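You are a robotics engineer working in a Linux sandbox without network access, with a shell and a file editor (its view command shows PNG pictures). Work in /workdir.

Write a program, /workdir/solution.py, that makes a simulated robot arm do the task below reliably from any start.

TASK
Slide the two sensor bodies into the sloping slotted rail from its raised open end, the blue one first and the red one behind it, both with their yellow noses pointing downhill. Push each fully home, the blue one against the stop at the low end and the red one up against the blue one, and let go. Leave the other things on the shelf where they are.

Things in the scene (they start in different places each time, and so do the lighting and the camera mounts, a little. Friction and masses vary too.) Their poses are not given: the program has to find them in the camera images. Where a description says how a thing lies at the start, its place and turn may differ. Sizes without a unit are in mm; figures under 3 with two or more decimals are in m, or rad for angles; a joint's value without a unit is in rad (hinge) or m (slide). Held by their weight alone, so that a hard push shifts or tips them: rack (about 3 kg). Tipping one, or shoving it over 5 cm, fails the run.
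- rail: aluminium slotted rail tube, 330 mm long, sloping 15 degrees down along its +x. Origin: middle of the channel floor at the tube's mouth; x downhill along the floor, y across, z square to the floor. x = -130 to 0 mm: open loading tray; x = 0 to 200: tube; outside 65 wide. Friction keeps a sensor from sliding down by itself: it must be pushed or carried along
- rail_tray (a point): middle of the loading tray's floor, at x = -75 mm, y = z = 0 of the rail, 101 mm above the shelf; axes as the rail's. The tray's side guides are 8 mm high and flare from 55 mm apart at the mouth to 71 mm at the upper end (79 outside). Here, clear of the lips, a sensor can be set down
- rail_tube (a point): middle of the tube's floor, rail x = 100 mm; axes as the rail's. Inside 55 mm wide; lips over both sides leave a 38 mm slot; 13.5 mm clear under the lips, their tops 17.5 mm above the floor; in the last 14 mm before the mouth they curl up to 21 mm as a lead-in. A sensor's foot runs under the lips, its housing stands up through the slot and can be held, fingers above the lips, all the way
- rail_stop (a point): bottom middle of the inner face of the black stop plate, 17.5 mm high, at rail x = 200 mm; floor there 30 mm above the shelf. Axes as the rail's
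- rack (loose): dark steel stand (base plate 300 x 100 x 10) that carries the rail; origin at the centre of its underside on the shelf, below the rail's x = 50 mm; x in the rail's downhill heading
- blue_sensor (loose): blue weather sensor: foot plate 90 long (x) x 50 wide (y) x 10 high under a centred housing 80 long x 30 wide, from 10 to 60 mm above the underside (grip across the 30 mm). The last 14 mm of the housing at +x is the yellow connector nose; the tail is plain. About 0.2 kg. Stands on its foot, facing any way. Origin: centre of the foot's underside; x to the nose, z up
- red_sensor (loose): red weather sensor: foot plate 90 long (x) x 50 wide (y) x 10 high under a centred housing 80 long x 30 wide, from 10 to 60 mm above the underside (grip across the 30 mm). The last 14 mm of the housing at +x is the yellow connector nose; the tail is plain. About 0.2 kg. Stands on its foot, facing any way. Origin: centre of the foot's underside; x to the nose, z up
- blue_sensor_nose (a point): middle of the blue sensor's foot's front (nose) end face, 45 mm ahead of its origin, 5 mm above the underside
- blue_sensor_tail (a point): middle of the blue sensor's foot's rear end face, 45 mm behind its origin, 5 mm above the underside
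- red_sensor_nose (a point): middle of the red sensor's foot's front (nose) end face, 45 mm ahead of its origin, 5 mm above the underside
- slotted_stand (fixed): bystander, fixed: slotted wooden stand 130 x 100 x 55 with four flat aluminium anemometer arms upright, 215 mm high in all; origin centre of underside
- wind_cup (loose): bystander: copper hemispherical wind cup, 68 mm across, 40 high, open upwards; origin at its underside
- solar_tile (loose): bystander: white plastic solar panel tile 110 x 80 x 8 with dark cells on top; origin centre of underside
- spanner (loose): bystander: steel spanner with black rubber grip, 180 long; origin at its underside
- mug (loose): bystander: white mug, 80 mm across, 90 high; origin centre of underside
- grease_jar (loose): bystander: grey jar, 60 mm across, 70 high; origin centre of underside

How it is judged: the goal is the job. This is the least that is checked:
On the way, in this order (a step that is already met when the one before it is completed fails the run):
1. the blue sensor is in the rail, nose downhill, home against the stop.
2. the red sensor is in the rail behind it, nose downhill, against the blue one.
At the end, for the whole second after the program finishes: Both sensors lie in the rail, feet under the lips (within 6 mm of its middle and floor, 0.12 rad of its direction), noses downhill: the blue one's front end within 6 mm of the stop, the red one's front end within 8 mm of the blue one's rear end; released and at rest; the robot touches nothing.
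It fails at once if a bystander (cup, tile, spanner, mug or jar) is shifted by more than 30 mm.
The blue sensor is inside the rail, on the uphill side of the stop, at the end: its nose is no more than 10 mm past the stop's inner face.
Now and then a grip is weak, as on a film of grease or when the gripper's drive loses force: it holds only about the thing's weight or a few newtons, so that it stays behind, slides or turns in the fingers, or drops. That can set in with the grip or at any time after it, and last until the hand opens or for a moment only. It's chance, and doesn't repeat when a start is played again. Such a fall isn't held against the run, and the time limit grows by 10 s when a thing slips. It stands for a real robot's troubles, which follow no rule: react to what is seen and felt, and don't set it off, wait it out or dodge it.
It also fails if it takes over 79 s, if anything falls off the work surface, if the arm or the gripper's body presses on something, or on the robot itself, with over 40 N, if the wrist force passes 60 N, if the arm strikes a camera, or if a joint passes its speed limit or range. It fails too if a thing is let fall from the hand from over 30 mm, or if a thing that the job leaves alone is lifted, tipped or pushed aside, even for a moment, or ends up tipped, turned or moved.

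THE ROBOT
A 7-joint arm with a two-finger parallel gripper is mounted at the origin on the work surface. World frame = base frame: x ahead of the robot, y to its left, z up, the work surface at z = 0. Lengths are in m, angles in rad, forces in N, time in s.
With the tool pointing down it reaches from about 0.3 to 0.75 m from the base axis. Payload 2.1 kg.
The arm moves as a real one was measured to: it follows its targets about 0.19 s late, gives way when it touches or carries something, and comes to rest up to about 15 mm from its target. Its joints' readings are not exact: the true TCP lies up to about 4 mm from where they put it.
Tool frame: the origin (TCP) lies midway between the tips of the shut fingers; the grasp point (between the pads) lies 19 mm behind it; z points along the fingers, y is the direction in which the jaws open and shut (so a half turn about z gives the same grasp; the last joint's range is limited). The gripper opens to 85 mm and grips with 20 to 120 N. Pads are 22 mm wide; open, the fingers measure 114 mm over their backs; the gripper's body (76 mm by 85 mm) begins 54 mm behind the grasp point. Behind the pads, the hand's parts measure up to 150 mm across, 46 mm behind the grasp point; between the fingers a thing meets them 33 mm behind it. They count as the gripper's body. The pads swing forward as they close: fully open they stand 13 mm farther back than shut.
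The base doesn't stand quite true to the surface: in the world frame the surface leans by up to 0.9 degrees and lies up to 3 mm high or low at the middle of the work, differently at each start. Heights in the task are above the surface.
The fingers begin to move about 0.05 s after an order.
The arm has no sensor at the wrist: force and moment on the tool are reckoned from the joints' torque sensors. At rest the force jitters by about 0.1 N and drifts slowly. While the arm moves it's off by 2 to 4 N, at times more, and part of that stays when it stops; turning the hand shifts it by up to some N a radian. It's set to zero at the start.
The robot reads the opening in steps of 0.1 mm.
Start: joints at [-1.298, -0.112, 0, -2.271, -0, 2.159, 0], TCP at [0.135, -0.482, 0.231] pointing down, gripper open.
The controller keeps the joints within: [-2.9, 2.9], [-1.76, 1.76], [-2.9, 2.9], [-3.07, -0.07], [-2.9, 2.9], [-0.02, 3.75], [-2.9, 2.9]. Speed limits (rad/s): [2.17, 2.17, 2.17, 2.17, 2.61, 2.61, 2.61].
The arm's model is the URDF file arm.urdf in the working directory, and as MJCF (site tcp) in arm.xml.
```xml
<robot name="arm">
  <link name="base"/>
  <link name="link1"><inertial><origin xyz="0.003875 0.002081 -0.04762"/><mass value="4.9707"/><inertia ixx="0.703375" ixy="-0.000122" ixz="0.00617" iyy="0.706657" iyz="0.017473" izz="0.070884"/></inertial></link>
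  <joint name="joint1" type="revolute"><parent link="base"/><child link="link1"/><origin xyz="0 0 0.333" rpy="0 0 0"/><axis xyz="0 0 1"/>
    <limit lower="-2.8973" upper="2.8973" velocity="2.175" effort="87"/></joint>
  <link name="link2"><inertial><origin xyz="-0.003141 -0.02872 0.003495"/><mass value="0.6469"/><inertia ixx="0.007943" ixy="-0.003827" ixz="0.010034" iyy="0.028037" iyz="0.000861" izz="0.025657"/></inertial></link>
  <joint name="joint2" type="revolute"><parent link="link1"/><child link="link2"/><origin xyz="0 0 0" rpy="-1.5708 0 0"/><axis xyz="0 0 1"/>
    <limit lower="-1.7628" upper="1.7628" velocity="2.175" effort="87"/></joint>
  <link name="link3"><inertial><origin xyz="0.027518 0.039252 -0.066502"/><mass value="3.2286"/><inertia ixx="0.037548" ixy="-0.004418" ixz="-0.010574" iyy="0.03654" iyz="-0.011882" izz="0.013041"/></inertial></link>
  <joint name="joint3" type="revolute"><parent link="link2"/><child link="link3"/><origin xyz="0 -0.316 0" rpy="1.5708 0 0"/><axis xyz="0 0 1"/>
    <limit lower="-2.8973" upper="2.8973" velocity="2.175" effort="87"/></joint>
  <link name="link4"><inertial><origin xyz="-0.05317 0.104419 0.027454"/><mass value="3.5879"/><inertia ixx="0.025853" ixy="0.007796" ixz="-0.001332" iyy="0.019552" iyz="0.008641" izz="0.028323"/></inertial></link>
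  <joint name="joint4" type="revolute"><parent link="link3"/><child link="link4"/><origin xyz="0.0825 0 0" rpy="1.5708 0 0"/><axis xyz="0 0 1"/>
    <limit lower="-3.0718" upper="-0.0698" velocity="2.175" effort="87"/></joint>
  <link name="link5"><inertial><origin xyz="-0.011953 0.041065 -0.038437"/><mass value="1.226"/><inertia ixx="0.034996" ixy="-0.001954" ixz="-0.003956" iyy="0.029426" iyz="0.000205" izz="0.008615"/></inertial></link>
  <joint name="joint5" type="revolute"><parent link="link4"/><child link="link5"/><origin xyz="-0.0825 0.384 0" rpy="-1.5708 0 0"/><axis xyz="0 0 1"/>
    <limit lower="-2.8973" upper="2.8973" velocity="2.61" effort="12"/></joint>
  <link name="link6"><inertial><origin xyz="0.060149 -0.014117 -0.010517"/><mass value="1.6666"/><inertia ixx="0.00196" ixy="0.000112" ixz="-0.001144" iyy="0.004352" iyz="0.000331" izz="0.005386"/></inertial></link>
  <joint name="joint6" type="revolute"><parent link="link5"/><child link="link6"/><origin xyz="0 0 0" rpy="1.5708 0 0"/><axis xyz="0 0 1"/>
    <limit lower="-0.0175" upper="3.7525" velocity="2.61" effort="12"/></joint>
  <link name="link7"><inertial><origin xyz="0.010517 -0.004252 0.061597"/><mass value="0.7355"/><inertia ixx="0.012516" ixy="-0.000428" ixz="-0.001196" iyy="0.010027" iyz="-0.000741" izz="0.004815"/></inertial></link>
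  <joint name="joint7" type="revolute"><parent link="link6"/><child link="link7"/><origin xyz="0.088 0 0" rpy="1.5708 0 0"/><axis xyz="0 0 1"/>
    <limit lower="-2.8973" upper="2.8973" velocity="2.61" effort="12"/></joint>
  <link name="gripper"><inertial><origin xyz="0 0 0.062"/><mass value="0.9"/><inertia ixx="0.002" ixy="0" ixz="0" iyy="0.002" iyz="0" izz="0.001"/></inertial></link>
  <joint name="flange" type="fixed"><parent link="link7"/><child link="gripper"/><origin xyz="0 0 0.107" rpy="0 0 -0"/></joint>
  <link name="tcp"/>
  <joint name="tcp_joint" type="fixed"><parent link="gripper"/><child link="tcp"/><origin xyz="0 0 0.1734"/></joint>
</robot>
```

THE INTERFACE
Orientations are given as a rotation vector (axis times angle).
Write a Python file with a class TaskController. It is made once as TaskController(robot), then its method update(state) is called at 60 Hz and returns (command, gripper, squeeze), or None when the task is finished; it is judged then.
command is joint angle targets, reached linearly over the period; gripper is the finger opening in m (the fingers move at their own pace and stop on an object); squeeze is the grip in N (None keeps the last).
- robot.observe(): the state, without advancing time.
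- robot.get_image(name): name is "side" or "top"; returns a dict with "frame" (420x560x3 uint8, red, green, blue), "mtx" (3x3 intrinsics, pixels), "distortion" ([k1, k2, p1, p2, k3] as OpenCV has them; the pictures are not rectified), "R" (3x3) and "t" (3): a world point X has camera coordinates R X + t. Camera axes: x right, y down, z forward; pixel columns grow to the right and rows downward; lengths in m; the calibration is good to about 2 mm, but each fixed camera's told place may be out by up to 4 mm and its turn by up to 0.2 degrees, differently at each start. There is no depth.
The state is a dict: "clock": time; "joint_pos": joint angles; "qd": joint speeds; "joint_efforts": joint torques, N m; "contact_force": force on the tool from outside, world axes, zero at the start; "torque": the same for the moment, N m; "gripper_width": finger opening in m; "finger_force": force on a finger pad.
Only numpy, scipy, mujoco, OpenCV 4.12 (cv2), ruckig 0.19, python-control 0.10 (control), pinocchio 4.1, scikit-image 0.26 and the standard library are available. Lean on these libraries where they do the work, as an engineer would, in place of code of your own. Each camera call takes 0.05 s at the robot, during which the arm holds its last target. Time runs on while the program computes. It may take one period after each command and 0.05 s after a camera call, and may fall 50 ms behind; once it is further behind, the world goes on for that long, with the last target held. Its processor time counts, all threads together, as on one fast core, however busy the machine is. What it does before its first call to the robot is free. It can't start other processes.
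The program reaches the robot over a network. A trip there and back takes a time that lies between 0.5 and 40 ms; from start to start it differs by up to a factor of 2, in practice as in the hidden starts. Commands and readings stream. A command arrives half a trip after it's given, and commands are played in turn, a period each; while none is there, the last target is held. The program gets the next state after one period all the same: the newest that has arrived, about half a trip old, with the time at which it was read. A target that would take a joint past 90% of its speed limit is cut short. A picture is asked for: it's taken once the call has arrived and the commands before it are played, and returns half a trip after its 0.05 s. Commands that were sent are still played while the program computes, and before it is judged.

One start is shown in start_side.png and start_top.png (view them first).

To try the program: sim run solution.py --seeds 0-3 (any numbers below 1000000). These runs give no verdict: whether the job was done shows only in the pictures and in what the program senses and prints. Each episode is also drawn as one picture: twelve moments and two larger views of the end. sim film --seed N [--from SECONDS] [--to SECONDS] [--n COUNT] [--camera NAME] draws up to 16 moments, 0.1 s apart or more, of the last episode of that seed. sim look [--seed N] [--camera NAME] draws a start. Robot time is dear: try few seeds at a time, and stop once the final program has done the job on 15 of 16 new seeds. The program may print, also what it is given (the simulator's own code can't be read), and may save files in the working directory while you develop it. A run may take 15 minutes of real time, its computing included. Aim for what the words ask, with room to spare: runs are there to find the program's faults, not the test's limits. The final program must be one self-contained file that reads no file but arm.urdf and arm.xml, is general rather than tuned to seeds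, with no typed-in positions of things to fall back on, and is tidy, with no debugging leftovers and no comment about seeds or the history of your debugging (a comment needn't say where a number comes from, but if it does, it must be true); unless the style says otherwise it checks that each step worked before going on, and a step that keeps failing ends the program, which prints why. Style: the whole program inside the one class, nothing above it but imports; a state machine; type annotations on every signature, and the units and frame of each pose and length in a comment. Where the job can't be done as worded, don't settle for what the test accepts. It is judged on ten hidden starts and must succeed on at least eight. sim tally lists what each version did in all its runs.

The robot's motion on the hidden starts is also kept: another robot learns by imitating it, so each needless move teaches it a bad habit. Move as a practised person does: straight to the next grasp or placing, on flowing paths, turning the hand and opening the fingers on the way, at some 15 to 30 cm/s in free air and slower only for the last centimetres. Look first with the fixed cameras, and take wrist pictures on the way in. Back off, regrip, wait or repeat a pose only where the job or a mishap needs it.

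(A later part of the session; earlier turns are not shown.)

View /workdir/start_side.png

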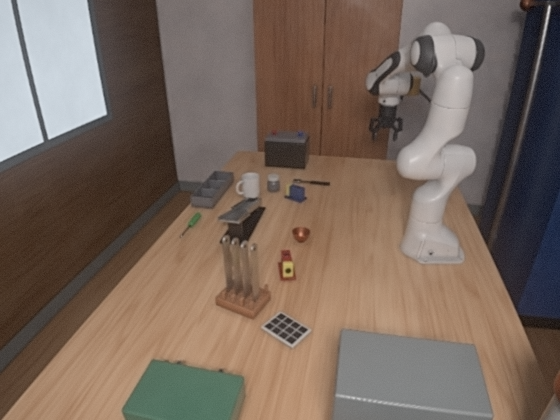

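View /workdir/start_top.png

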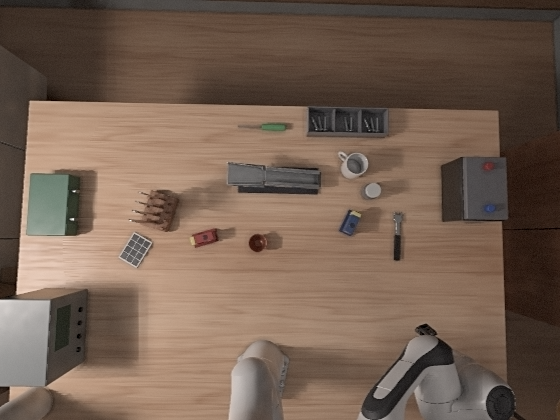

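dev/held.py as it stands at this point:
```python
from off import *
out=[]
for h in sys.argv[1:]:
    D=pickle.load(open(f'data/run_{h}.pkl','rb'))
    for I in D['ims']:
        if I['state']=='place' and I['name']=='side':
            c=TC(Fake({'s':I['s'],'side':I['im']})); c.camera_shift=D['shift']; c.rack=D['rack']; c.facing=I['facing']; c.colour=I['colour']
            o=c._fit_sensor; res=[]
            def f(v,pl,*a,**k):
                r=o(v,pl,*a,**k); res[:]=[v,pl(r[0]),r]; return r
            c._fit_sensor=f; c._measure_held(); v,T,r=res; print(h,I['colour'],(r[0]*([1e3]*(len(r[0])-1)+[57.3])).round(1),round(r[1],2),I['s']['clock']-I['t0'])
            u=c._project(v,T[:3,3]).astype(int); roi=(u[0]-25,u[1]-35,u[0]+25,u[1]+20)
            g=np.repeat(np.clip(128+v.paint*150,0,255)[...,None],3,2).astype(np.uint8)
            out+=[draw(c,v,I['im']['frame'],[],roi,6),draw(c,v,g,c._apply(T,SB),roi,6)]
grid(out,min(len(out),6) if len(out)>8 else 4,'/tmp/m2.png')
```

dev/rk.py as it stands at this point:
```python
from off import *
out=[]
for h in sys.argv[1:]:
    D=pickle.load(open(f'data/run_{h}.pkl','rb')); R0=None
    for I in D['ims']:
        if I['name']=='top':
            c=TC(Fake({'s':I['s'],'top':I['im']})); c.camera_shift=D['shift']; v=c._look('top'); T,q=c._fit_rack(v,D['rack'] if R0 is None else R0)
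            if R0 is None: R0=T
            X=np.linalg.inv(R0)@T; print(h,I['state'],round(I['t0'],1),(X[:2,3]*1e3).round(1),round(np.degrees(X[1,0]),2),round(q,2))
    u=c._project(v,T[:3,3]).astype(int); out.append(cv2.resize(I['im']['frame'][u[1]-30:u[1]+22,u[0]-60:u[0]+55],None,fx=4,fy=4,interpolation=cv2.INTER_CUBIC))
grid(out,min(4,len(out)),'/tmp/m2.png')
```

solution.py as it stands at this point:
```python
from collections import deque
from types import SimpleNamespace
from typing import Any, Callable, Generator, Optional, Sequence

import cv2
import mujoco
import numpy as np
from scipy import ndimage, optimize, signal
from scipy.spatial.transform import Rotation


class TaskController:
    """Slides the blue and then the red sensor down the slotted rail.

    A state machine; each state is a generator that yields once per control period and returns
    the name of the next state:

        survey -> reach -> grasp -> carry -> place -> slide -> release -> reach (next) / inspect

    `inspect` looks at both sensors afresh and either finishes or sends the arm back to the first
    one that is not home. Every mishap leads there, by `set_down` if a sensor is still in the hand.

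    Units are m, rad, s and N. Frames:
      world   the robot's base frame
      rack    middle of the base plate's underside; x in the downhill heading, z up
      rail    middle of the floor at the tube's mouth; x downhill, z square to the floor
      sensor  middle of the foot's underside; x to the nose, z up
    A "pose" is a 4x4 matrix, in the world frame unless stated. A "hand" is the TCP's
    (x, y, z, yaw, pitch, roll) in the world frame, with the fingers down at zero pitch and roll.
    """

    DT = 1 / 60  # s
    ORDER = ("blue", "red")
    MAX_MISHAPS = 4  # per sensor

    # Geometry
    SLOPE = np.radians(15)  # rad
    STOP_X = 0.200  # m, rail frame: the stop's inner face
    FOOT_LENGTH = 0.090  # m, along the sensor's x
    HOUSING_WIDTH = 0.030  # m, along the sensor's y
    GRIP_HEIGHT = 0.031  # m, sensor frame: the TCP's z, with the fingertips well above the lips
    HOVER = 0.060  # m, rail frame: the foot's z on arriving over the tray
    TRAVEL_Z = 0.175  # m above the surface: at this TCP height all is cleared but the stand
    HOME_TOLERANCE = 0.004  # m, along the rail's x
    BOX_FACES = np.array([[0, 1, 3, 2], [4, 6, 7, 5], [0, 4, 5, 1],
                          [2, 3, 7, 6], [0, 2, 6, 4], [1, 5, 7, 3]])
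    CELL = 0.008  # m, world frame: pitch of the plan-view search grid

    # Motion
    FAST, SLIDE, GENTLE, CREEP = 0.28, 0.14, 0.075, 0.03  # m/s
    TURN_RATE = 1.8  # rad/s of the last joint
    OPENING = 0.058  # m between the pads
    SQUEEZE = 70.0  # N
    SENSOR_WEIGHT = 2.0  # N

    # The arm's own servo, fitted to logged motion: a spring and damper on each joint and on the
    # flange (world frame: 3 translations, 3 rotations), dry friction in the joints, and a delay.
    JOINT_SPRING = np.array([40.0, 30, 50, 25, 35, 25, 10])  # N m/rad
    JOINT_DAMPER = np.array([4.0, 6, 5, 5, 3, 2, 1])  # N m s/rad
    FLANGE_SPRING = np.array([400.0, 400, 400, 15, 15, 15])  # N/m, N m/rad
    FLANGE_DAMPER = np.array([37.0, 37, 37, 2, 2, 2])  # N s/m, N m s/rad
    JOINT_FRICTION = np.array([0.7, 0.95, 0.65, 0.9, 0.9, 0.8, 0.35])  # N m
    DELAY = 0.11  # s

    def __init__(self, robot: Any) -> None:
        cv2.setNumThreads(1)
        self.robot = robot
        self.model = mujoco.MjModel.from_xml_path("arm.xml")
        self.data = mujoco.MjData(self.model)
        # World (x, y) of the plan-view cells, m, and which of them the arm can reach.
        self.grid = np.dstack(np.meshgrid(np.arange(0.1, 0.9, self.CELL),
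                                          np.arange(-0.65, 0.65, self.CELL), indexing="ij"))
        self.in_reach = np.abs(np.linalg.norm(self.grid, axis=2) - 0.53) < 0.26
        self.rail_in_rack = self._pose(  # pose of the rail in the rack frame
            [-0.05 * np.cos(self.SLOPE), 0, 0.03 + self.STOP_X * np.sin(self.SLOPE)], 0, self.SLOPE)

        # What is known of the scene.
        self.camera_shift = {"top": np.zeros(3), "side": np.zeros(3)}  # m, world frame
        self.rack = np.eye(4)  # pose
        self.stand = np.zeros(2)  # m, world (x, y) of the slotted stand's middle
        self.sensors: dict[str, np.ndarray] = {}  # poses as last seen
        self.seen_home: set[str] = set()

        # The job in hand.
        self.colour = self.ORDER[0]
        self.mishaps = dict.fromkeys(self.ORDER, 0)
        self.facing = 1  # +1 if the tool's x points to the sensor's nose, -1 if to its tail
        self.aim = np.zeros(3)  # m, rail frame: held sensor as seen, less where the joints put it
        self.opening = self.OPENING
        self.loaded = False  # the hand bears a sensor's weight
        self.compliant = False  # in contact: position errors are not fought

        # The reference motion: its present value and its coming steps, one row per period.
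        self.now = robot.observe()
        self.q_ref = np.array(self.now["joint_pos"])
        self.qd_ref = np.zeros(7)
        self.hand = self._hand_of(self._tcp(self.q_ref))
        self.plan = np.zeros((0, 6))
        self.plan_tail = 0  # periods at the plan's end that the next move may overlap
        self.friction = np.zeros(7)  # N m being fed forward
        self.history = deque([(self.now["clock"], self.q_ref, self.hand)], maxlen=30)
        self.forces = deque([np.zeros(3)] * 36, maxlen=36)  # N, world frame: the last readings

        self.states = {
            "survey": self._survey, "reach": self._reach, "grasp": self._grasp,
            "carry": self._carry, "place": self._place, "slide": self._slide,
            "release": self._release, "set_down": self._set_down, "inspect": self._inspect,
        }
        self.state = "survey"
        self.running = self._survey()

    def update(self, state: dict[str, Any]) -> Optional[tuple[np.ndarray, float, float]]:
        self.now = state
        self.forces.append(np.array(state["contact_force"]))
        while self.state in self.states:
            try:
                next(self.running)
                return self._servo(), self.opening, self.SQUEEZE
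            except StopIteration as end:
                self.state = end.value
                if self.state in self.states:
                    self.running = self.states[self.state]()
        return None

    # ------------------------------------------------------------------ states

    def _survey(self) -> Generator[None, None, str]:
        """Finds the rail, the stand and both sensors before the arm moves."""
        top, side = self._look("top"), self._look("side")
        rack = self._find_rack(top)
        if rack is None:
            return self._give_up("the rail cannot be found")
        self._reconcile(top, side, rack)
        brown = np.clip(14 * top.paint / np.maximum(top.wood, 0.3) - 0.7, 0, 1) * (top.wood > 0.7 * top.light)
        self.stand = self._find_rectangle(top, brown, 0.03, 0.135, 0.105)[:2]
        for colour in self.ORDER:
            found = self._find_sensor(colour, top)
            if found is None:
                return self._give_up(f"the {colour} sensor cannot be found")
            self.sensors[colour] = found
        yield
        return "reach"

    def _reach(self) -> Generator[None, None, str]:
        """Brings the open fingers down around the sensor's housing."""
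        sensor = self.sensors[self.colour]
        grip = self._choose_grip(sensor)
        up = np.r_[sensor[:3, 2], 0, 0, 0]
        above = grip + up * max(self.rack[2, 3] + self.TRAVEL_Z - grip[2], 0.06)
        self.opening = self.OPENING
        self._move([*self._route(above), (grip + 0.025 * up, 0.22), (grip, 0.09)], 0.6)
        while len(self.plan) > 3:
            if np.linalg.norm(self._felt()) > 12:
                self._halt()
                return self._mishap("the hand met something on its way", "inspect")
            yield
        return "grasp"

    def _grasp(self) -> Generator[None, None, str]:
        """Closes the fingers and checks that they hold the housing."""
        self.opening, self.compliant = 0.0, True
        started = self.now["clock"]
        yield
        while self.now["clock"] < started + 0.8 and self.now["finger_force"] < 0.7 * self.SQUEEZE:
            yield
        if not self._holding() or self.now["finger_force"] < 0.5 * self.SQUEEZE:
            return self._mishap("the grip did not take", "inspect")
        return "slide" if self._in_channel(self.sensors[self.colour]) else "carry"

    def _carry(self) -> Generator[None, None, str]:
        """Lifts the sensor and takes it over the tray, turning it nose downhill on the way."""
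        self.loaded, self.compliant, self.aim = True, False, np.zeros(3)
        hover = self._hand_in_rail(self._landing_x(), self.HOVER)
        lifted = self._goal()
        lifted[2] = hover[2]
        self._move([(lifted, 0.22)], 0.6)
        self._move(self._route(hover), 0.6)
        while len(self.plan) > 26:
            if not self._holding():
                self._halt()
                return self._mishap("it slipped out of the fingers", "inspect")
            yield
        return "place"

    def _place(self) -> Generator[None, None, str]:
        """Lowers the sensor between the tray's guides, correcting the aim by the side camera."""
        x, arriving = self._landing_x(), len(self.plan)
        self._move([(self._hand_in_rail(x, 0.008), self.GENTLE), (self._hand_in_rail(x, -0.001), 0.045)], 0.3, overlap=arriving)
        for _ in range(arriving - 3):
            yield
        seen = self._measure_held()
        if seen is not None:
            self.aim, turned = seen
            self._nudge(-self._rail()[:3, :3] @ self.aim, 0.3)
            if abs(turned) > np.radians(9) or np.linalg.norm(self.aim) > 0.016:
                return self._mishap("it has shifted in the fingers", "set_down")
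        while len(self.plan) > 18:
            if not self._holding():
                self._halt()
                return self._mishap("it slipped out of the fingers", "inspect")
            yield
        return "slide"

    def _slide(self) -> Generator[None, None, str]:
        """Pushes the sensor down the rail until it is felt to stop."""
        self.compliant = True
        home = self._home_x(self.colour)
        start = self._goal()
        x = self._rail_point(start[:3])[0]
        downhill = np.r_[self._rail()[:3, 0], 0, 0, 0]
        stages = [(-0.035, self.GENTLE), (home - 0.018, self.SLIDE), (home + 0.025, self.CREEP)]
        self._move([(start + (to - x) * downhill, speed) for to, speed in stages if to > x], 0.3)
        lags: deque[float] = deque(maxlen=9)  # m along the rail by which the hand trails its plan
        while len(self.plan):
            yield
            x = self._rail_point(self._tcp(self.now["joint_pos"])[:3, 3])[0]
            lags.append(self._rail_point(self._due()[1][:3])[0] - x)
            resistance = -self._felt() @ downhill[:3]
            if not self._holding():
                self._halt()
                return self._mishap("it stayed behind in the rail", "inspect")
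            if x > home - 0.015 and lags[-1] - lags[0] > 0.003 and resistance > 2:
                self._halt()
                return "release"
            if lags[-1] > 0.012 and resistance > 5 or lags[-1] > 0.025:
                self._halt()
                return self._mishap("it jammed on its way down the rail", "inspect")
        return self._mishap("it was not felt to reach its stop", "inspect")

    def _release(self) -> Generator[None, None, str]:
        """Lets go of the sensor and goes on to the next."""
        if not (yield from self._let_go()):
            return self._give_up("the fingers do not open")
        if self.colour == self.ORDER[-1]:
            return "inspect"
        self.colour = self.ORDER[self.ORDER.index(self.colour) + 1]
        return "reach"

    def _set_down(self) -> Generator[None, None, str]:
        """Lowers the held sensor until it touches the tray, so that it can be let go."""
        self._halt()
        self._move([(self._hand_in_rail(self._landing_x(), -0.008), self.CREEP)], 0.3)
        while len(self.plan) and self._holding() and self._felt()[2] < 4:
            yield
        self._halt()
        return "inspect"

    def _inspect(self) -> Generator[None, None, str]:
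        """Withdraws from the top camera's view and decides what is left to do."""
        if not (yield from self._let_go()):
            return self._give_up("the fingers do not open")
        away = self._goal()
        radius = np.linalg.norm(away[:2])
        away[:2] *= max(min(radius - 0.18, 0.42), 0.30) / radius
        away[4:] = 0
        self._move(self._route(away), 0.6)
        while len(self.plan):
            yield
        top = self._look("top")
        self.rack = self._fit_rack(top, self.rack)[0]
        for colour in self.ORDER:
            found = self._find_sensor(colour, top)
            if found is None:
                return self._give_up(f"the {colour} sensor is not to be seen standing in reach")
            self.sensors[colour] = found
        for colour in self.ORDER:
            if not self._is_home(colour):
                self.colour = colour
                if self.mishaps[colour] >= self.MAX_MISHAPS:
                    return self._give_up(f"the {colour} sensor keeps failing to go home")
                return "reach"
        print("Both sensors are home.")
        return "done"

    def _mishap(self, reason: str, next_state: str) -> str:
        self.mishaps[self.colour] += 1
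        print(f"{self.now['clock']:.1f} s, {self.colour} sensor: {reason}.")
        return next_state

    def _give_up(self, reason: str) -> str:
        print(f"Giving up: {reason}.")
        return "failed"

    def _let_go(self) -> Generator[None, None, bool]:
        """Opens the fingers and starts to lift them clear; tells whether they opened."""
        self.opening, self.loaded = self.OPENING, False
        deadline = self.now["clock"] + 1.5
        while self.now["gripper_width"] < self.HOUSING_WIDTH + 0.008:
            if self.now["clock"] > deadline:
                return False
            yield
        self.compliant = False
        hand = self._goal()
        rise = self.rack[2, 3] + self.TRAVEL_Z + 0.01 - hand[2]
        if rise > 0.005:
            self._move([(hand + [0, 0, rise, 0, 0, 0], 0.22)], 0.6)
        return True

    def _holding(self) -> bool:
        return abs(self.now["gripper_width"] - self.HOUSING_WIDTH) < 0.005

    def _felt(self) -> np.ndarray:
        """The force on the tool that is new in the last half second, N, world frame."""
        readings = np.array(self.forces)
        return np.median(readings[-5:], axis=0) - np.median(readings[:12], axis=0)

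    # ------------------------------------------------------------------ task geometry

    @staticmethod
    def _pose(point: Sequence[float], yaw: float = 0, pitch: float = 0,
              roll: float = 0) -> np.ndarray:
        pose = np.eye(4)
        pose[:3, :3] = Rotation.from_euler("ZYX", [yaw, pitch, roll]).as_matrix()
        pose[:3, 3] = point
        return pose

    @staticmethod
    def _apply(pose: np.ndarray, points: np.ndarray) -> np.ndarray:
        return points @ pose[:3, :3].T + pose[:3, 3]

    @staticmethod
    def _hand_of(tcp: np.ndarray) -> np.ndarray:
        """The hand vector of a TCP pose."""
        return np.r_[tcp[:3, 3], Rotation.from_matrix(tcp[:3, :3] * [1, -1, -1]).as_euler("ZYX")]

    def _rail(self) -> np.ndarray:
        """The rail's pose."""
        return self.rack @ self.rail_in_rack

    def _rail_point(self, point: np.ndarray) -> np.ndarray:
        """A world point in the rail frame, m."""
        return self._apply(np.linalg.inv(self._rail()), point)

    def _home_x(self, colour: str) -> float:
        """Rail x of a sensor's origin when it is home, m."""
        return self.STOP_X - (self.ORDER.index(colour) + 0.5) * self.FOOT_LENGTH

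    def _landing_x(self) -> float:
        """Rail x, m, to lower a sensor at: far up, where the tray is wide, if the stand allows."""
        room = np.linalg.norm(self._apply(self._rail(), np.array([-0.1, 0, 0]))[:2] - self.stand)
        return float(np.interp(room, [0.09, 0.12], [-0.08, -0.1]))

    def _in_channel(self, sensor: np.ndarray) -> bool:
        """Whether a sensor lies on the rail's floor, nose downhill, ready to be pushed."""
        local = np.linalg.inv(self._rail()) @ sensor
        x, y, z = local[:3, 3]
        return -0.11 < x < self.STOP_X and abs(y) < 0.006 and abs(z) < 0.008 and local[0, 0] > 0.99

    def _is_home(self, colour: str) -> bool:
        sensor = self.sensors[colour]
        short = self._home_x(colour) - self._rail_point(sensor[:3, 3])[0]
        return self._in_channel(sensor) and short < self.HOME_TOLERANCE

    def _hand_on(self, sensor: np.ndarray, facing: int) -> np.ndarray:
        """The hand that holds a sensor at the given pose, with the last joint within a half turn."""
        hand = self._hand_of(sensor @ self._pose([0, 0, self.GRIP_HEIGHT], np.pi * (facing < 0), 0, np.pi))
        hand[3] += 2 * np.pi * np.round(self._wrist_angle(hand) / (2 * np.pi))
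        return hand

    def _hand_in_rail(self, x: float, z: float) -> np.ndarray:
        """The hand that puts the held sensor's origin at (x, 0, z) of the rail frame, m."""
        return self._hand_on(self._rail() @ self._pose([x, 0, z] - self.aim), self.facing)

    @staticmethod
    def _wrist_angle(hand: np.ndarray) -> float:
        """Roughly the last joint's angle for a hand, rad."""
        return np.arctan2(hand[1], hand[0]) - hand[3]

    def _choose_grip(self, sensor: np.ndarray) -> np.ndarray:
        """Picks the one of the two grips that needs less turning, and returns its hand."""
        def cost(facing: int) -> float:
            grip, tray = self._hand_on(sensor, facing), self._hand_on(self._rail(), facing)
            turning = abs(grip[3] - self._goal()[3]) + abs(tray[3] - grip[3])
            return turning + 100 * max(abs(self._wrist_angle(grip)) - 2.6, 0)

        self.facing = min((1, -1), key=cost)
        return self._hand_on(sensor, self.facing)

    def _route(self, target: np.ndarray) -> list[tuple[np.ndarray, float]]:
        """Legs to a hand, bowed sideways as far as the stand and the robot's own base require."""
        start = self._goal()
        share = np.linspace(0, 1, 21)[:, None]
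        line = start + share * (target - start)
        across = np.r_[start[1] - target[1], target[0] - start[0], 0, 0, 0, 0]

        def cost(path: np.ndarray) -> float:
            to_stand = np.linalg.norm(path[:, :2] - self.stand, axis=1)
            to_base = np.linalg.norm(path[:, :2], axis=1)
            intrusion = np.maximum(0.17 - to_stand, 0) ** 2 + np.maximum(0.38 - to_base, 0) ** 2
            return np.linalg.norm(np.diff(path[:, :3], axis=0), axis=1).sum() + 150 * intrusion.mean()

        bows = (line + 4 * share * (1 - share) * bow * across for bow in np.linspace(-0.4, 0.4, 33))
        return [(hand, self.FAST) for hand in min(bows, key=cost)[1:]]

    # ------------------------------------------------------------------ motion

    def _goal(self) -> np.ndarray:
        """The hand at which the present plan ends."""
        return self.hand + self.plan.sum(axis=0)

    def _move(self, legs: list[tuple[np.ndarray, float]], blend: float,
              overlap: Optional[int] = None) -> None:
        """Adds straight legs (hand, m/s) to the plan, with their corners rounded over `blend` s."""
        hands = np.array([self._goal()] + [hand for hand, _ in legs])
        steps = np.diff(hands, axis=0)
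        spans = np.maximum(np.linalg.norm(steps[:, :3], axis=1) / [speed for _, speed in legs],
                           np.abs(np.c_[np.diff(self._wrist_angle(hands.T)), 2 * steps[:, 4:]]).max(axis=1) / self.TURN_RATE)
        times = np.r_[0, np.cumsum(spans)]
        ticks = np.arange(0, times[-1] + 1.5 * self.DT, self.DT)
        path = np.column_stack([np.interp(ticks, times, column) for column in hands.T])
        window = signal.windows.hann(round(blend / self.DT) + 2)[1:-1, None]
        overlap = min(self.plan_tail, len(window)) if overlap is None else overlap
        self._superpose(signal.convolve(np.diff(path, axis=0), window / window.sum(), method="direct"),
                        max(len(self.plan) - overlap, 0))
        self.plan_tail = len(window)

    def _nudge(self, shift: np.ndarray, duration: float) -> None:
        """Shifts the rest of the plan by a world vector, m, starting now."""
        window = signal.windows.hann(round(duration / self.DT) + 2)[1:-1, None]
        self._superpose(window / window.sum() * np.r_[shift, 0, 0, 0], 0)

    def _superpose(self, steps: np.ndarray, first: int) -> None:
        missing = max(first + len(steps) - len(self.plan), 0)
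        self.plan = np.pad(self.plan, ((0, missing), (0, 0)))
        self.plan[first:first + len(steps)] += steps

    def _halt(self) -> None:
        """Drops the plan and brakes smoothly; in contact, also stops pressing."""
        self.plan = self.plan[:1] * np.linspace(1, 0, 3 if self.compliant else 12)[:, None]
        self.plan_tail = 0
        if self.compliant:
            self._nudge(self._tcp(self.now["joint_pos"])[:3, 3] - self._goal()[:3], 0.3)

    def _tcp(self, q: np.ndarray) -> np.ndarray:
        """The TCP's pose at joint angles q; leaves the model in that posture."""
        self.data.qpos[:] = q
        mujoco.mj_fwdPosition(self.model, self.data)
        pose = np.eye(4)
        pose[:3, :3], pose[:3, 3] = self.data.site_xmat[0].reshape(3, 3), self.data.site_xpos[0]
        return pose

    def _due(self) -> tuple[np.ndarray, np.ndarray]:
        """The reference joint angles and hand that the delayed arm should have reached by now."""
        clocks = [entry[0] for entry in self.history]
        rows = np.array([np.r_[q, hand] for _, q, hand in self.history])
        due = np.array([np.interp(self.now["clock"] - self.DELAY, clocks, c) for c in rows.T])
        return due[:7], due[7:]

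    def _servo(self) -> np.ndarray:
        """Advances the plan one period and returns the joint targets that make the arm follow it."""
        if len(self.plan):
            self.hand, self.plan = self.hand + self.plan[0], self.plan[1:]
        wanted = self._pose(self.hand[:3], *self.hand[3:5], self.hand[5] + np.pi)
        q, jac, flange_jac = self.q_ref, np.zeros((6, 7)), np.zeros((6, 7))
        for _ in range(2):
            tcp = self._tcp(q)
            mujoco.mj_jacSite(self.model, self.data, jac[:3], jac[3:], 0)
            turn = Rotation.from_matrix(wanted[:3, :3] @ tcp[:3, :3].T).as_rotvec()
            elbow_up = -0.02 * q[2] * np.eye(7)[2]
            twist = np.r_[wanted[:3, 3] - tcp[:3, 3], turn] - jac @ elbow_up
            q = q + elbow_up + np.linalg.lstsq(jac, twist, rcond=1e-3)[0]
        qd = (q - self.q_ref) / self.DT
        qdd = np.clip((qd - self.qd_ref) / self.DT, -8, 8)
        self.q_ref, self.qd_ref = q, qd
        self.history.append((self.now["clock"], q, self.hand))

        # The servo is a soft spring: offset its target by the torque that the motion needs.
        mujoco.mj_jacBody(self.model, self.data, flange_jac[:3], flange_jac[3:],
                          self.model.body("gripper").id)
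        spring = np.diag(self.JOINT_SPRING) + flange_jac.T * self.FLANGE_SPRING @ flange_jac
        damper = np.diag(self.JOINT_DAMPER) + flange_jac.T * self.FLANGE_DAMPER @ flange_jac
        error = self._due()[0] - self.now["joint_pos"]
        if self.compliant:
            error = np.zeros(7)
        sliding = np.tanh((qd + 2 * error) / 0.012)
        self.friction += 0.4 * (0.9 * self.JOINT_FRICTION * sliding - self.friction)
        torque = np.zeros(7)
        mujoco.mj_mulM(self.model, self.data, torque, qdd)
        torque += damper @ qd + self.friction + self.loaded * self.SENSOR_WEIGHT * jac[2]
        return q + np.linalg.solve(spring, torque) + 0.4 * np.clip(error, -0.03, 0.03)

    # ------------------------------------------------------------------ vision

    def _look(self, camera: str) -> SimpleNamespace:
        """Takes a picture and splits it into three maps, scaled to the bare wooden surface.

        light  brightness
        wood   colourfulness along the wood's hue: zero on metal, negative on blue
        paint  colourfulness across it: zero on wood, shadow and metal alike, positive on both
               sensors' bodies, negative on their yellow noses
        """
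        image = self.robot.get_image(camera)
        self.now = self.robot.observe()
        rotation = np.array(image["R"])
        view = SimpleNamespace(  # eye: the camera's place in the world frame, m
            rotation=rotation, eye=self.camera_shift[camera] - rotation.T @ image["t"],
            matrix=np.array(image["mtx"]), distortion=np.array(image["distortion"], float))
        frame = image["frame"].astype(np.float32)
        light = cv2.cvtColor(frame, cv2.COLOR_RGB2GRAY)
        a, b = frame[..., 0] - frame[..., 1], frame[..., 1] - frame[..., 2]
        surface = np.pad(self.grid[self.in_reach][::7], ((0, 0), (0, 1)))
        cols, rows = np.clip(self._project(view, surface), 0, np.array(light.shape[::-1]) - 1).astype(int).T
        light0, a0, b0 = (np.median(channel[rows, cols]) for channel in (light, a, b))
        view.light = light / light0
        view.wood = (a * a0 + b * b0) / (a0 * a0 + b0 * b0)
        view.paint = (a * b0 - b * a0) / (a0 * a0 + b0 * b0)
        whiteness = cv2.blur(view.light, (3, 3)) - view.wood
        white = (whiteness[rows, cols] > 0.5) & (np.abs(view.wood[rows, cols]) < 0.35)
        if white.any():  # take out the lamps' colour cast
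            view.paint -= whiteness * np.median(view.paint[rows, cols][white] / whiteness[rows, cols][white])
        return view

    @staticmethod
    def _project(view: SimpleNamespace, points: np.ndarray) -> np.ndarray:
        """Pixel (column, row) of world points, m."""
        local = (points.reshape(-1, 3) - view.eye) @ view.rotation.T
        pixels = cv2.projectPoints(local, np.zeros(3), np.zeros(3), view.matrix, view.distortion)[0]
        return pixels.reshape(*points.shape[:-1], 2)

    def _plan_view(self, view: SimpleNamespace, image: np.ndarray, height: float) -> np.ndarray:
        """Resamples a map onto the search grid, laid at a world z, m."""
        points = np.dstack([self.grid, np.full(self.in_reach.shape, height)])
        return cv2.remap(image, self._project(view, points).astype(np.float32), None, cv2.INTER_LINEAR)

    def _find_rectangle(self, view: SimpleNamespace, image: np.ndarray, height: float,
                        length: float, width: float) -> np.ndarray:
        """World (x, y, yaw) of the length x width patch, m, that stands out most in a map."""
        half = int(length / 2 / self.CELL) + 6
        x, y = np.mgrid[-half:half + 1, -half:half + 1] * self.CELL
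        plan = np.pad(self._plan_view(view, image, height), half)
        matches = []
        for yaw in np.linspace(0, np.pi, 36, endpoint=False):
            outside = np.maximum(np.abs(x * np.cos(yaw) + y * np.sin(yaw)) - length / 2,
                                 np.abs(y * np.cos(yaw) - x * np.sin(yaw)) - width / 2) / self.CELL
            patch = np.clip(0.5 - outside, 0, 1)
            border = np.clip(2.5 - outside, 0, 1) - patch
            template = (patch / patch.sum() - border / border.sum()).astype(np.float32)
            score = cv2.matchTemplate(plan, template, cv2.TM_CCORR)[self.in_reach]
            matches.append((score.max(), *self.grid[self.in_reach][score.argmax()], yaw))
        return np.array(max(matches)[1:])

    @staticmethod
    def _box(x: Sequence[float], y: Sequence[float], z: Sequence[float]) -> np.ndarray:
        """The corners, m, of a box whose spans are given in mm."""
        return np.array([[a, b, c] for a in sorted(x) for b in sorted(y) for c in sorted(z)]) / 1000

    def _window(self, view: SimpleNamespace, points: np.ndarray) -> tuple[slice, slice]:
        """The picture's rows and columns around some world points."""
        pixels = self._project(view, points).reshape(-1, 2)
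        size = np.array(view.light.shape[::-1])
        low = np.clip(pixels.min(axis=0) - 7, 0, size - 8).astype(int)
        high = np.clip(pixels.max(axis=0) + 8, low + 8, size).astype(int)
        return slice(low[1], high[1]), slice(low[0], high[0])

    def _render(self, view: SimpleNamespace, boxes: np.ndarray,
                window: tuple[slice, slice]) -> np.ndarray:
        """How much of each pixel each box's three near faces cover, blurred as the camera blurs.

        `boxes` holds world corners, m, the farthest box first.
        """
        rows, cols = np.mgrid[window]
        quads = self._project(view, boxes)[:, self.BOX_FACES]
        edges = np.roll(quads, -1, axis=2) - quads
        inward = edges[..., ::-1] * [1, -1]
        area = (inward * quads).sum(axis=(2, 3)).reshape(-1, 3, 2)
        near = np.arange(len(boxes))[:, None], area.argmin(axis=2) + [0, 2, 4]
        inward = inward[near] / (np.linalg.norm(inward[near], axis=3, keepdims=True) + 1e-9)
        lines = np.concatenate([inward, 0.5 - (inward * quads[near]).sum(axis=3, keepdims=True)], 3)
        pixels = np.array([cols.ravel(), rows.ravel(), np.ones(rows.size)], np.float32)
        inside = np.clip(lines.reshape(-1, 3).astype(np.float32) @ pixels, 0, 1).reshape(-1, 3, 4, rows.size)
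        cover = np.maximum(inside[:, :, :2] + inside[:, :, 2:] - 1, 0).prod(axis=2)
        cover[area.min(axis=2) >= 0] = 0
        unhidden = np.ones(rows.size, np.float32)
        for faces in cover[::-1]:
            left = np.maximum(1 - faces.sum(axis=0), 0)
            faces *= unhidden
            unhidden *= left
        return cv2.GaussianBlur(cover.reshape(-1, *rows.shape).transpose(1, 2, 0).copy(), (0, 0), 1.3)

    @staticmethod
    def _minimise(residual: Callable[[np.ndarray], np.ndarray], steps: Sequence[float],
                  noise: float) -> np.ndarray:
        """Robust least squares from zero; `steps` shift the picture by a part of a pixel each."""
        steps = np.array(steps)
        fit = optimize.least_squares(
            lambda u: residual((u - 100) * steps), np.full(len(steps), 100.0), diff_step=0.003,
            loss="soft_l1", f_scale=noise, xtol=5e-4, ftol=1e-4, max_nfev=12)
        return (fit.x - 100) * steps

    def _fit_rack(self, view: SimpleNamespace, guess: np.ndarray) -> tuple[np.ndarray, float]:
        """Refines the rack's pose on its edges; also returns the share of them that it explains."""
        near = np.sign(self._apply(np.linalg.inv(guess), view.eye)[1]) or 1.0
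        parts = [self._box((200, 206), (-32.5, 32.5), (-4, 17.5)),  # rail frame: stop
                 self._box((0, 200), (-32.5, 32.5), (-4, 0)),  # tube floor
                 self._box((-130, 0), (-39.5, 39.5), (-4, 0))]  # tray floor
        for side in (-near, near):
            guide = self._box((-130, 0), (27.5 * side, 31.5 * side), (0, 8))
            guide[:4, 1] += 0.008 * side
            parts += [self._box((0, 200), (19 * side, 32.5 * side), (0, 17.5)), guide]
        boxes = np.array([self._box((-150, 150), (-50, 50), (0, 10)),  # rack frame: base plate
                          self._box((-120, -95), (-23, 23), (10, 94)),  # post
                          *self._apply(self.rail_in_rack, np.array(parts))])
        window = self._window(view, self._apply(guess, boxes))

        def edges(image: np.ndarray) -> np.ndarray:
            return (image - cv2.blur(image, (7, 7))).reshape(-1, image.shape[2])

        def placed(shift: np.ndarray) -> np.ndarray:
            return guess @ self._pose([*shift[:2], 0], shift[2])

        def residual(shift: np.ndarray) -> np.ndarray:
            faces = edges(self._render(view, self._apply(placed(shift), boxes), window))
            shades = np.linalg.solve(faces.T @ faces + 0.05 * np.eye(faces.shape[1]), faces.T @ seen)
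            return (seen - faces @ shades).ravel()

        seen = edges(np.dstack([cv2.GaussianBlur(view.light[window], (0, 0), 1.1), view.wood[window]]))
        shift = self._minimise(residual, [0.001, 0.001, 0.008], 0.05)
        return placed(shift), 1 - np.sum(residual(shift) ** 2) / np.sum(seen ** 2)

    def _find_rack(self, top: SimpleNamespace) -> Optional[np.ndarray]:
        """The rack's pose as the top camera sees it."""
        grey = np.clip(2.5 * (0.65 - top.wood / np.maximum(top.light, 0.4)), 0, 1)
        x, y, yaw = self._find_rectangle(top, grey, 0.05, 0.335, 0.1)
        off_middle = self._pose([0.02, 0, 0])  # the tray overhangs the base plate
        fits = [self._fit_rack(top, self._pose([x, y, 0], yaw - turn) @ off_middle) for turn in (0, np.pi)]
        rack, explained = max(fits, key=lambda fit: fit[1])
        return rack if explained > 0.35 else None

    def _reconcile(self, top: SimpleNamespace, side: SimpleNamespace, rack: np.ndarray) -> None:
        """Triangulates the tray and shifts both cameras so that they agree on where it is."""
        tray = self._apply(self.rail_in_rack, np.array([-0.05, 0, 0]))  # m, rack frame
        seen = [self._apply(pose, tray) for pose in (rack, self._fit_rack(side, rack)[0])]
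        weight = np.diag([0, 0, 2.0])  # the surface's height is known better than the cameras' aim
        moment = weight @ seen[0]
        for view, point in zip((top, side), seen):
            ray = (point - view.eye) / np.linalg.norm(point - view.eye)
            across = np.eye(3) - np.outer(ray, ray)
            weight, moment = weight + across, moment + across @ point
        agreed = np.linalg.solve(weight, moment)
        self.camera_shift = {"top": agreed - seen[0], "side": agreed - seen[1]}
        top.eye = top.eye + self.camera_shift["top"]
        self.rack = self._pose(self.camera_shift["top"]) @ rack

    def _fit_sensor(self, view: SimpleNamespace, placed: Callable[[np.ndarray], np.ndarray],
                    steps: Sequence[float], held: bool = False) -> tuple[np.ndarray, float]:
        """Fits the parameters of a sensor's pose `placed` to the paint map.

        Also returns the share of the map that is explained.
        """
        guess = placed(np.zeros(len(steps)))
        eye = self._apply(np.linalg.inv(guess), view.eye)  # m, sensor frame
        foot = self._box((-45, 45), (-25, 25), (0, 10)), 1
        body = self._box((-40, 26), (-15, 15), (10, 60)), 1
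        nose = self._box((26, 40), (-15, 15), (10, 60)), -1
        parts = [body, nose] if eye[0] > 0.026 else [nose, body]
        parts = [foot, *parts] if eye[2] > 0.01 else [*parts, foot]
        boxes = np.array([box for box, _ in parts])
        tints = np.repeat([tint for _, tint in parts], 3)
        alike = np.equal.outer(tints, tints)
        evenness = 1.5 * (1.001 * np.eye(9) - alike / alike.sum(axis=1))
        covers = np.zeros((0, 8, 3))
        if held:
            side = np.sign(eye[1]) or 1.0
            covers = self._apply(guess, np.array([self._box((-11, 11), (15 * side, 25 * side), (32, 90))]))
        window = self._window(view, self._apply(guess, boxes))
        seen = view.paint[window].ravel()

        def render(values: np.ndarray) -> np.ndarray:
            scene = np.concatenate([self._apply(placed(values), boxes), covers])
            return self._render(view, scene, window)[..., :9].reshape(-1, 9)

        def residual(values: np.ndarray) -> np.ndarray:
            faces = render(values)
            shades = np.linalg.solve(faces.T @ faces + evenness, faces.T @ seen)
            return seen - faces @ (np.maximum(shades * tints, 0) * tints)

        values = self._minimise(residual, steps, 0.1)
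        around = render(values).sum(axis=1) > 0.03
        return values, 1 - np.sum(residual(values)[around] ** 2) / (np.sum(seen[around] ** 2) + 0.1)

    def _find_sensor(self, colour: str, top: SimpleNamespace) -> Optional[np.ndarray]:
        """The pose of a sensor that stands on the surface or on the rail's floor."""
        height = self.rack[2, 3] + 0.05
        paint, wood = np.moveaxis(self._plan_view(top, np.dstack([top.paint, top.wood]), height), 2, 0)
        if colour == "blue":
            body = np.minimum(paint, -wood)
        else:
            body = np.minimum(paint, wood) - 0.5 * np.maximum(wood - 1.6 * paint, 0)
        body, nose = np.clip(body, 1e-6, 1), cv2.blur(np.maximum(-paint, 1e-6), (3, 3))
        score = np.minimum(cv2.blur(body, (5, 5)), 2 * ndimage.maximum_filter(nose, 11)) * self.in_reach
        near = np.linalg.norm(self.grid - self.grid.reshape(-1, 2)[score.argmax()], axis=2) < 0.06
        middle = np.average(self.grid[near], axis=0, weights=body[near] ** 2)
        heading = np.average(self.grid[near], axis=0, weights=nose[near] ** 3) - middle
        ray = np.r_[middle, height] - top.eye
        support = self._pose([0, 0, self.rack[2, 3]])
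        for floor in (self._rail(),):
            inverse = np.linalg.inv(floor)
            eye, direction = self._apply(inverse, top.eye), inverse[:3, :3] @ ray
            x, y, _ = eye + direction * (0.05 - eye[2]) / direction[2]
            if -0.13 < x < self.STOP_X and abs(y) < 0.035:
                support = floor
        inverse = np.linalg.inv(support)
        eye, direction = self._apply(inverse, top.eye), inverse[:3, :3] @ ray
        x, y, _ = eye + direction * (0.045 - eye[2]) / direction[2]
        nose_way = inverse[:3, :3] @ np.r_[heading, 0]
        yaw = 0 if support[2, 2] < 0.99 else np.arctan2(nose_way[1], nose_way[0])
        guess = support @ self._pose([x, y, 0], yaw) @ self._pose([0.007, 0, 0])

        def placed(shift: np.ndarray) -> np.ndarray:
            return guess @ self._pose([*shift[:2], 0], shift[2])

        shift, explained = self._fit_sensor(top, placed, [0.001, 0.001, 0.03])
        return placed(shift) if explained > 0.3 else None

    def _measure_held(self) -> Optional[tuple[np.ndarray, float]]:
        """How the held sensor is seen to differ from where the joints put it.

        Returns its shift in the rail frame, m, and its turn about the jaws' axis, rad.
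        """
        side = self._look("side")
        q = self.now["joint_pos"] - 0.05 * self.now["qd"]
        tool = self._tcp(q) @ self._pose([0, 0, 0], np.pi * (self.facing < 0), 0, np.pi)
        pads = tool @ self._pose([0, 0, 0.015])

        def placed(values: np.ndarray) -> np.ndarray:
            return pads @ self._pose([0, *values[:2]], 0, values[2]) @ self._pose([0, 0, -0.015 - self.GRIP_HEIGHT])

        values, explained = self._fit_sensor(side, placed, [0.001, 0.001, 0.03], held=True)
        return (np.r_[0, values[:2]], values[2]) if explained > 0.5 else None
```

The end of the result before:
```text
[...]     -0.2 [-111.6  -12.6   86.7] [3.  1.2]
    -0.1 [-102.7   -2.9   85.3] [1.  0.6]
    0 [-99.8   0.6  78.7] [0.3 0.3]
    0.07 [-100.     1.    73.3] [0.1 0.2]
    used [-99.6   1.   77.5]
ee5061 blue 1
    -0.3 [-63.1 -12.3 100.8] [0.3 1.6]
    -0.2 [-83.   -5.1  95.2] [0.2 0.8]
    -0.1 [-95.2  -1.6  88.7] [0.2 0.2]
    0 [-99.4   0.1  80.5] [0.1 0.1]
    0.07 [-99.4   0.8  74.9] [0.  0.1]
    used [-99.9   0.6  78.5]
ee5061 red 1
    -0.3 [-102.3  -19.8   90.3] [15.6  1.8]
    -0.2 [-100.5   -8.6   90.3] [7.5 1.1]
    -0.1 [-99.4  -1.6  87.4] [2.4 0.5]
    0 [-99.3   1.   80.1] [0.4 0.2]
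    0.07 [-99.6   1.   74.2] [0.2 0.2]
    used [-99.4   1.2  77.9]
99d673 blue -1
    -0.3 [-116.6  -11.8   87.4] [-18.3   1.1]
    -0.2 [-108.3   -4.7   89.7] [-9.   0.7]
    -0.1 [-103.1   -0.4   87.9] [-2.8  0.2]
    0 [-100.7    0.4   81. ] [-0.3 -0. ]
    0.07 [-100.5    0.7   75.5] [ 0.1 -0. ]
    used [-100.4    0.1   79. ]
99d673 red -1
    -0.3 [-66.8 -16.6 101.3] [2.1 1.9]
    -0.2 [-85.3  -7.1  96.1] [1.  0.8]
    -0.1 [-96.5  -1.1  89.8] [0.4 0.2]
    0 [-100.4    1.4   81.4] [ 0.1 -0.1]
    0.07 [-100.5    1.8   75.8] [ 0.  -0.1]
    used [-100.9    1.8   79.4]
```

```bash
cd /workdir; python3 - <<'E'
s=open('solution.py').read()
def rep(a,b):
    global s
    assert s.count(a)==1,(s.count(a),a); s=s.replace(a,b)
a=s.index("        seen = view.paint[window].ravel()"); b=s.index("    def _find_sensor")
s=s[:a]+'''        colours = np.dstack([view.paint[window], 0.3 * view.wood[window]])
        behind = cv2.inpaint(np.uint8(np.clip(100 * view.wood[window] + 50, 0, 255)),
                             self._painted(view, window), 2, cv2.INPAINT_TELEA)
        behind = np.outer(behind / 100 - 0.5, [0, 0.3])
        seen = colours.reshape(-1, 2) - behind

        def render(values: np.ndarray) -> np.ndarray:
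            scene = np.concatenate([self._apply(placed(values), boxes), covers])
            return self._render(view, scene, window).reshape(len(seen), -1)

        def residual(values: np.ndarray) -> np.ndarray:
            cover = render(values)
            faces, own = cover[:, :9], seen + behind * cover.sum(axis=1, keepdims=True)
            shades = np.linalg.solve(faces.T @ faces + evenness, faces.T @ own)
            shades[:, 0] = np.maximum(shades[:, 0] * tints, 0) * tints
            return (own - faces @ shades).ravel()

        values = self._minimise(residual, steps, 0.1)
        around = render(values)[:, :9].sum(axis=1) > 0.03
        misfit = np.sum(residual(values).reshape(-1, 2)[around] ** 2)
        return values, 1 - (misfit + 0.1) / (np.sum(seen[around] ** 2) + 0.1)

    @staticmethod
    def _painted(view: SimpleNamespace, window: tuple[slice, slice]) -> np.ndarray:
        """Marks the pixels on and just around brightly coloured things."""
        strong = np.hypot(view.paint[window], np.minimum(view.wood[window], 0)) > 0.25
        strong = cv2.morphologyEx(np.uint8(strong), cv2.MORPH_OPEN, np.ones((2, 2)))
        return cv2.dilate(strong, cv2.getStructuringElement(cv2.MORPH_ELLIPSE, (7, 7)))

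'''+s[b:]
rep("""            return (image - cv2.blur(image, (7, 7))).reshape(-1, image.shape[2])
""","""            return (image - cv2.blur(image, (7, 7)))[plain]
""")
rep("""        window = self._window(view, self._apply(guess, boxes))

        def edges""","""        window = self._window(view, self._apply(guess, boxes))
        plain = self._painted(view, window) == 0

        def edges""")
open('solution.py','w').write(s)
E
cd dev; H="cc1451 4660eb 69b2a8 ee5061 99d673"; python3 held.py $H; cp /tmp/m2.png /tmp/m.png; python3 rk.py $H
```

View /tmp/m.png

```text
cc1451 blue [ 3.3 -6.5  0.5] 0.9 0.07499999999999929
cc1451 red [ 1.9 -1.9  0.5] 0.97 0.07500000000000284
4660eb blue [-0.9 -5.  -0.9] 0.97 0.06669999999999998
4660eb red [-1.2 -3.1  1.3] 0.97 0.06670000000000087
69b2a8 blue [ 0.6 -4.6 -0.7] 0.97 0.06669999999999998
69b2a8 red [-0.9  2.1  1.1] 0.99 0.06670000000000087
ee5061 blue [-1.1 -2.7 -1.5] 0.97 0.07500000000000018
ee5061 red [-0.4 -2.6 -2.2] 0.99 0.07500000000000107
99d673 blue [-0.8  0.1  0.3] 0.97 0.07500000000000018
99d673 red [-2.  -4.5  0.9] 0.99 0.07500000000000284
cc1451 survey 0.0 [-0.  0.] -0.0 0.82
cc1451 inspect 13.5 [-0.7  0.1] -0.04 0.8
cc1451 inspect 26.5 [0.9 0.3] 0.2 0.81
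4660eb survey 0.0 [0. 0.] -0.0 0.78
4660eb inspect 13.2 [0.1 0. ] -0.05 0.72
4660eb inspect 24.9 [5.9 0.3] 0.74 0.67
69b2a8 survey 0.0 [-0.  0.] -0.0 0.86
69b2a8 inspect 22.1 [-0.1  0.1] 0.07 0.79
ee5061 survey 0.0 [0. 0.] -0.0 0.83
ee5061 inspect 21.1 [0.1 0.2] -0.04 0.79
99d673 survey 0.0 [0. 0.] 0.0 0.85
99d673 inspect 10.8 [ 0.2 -0.3] 0.21 0.78
99d673 inspect 15.3 [-0.  -0.1] -0.01 0.78
99d673 inspect 25.3 [-0.1  0.4] -0.04 0.74
```

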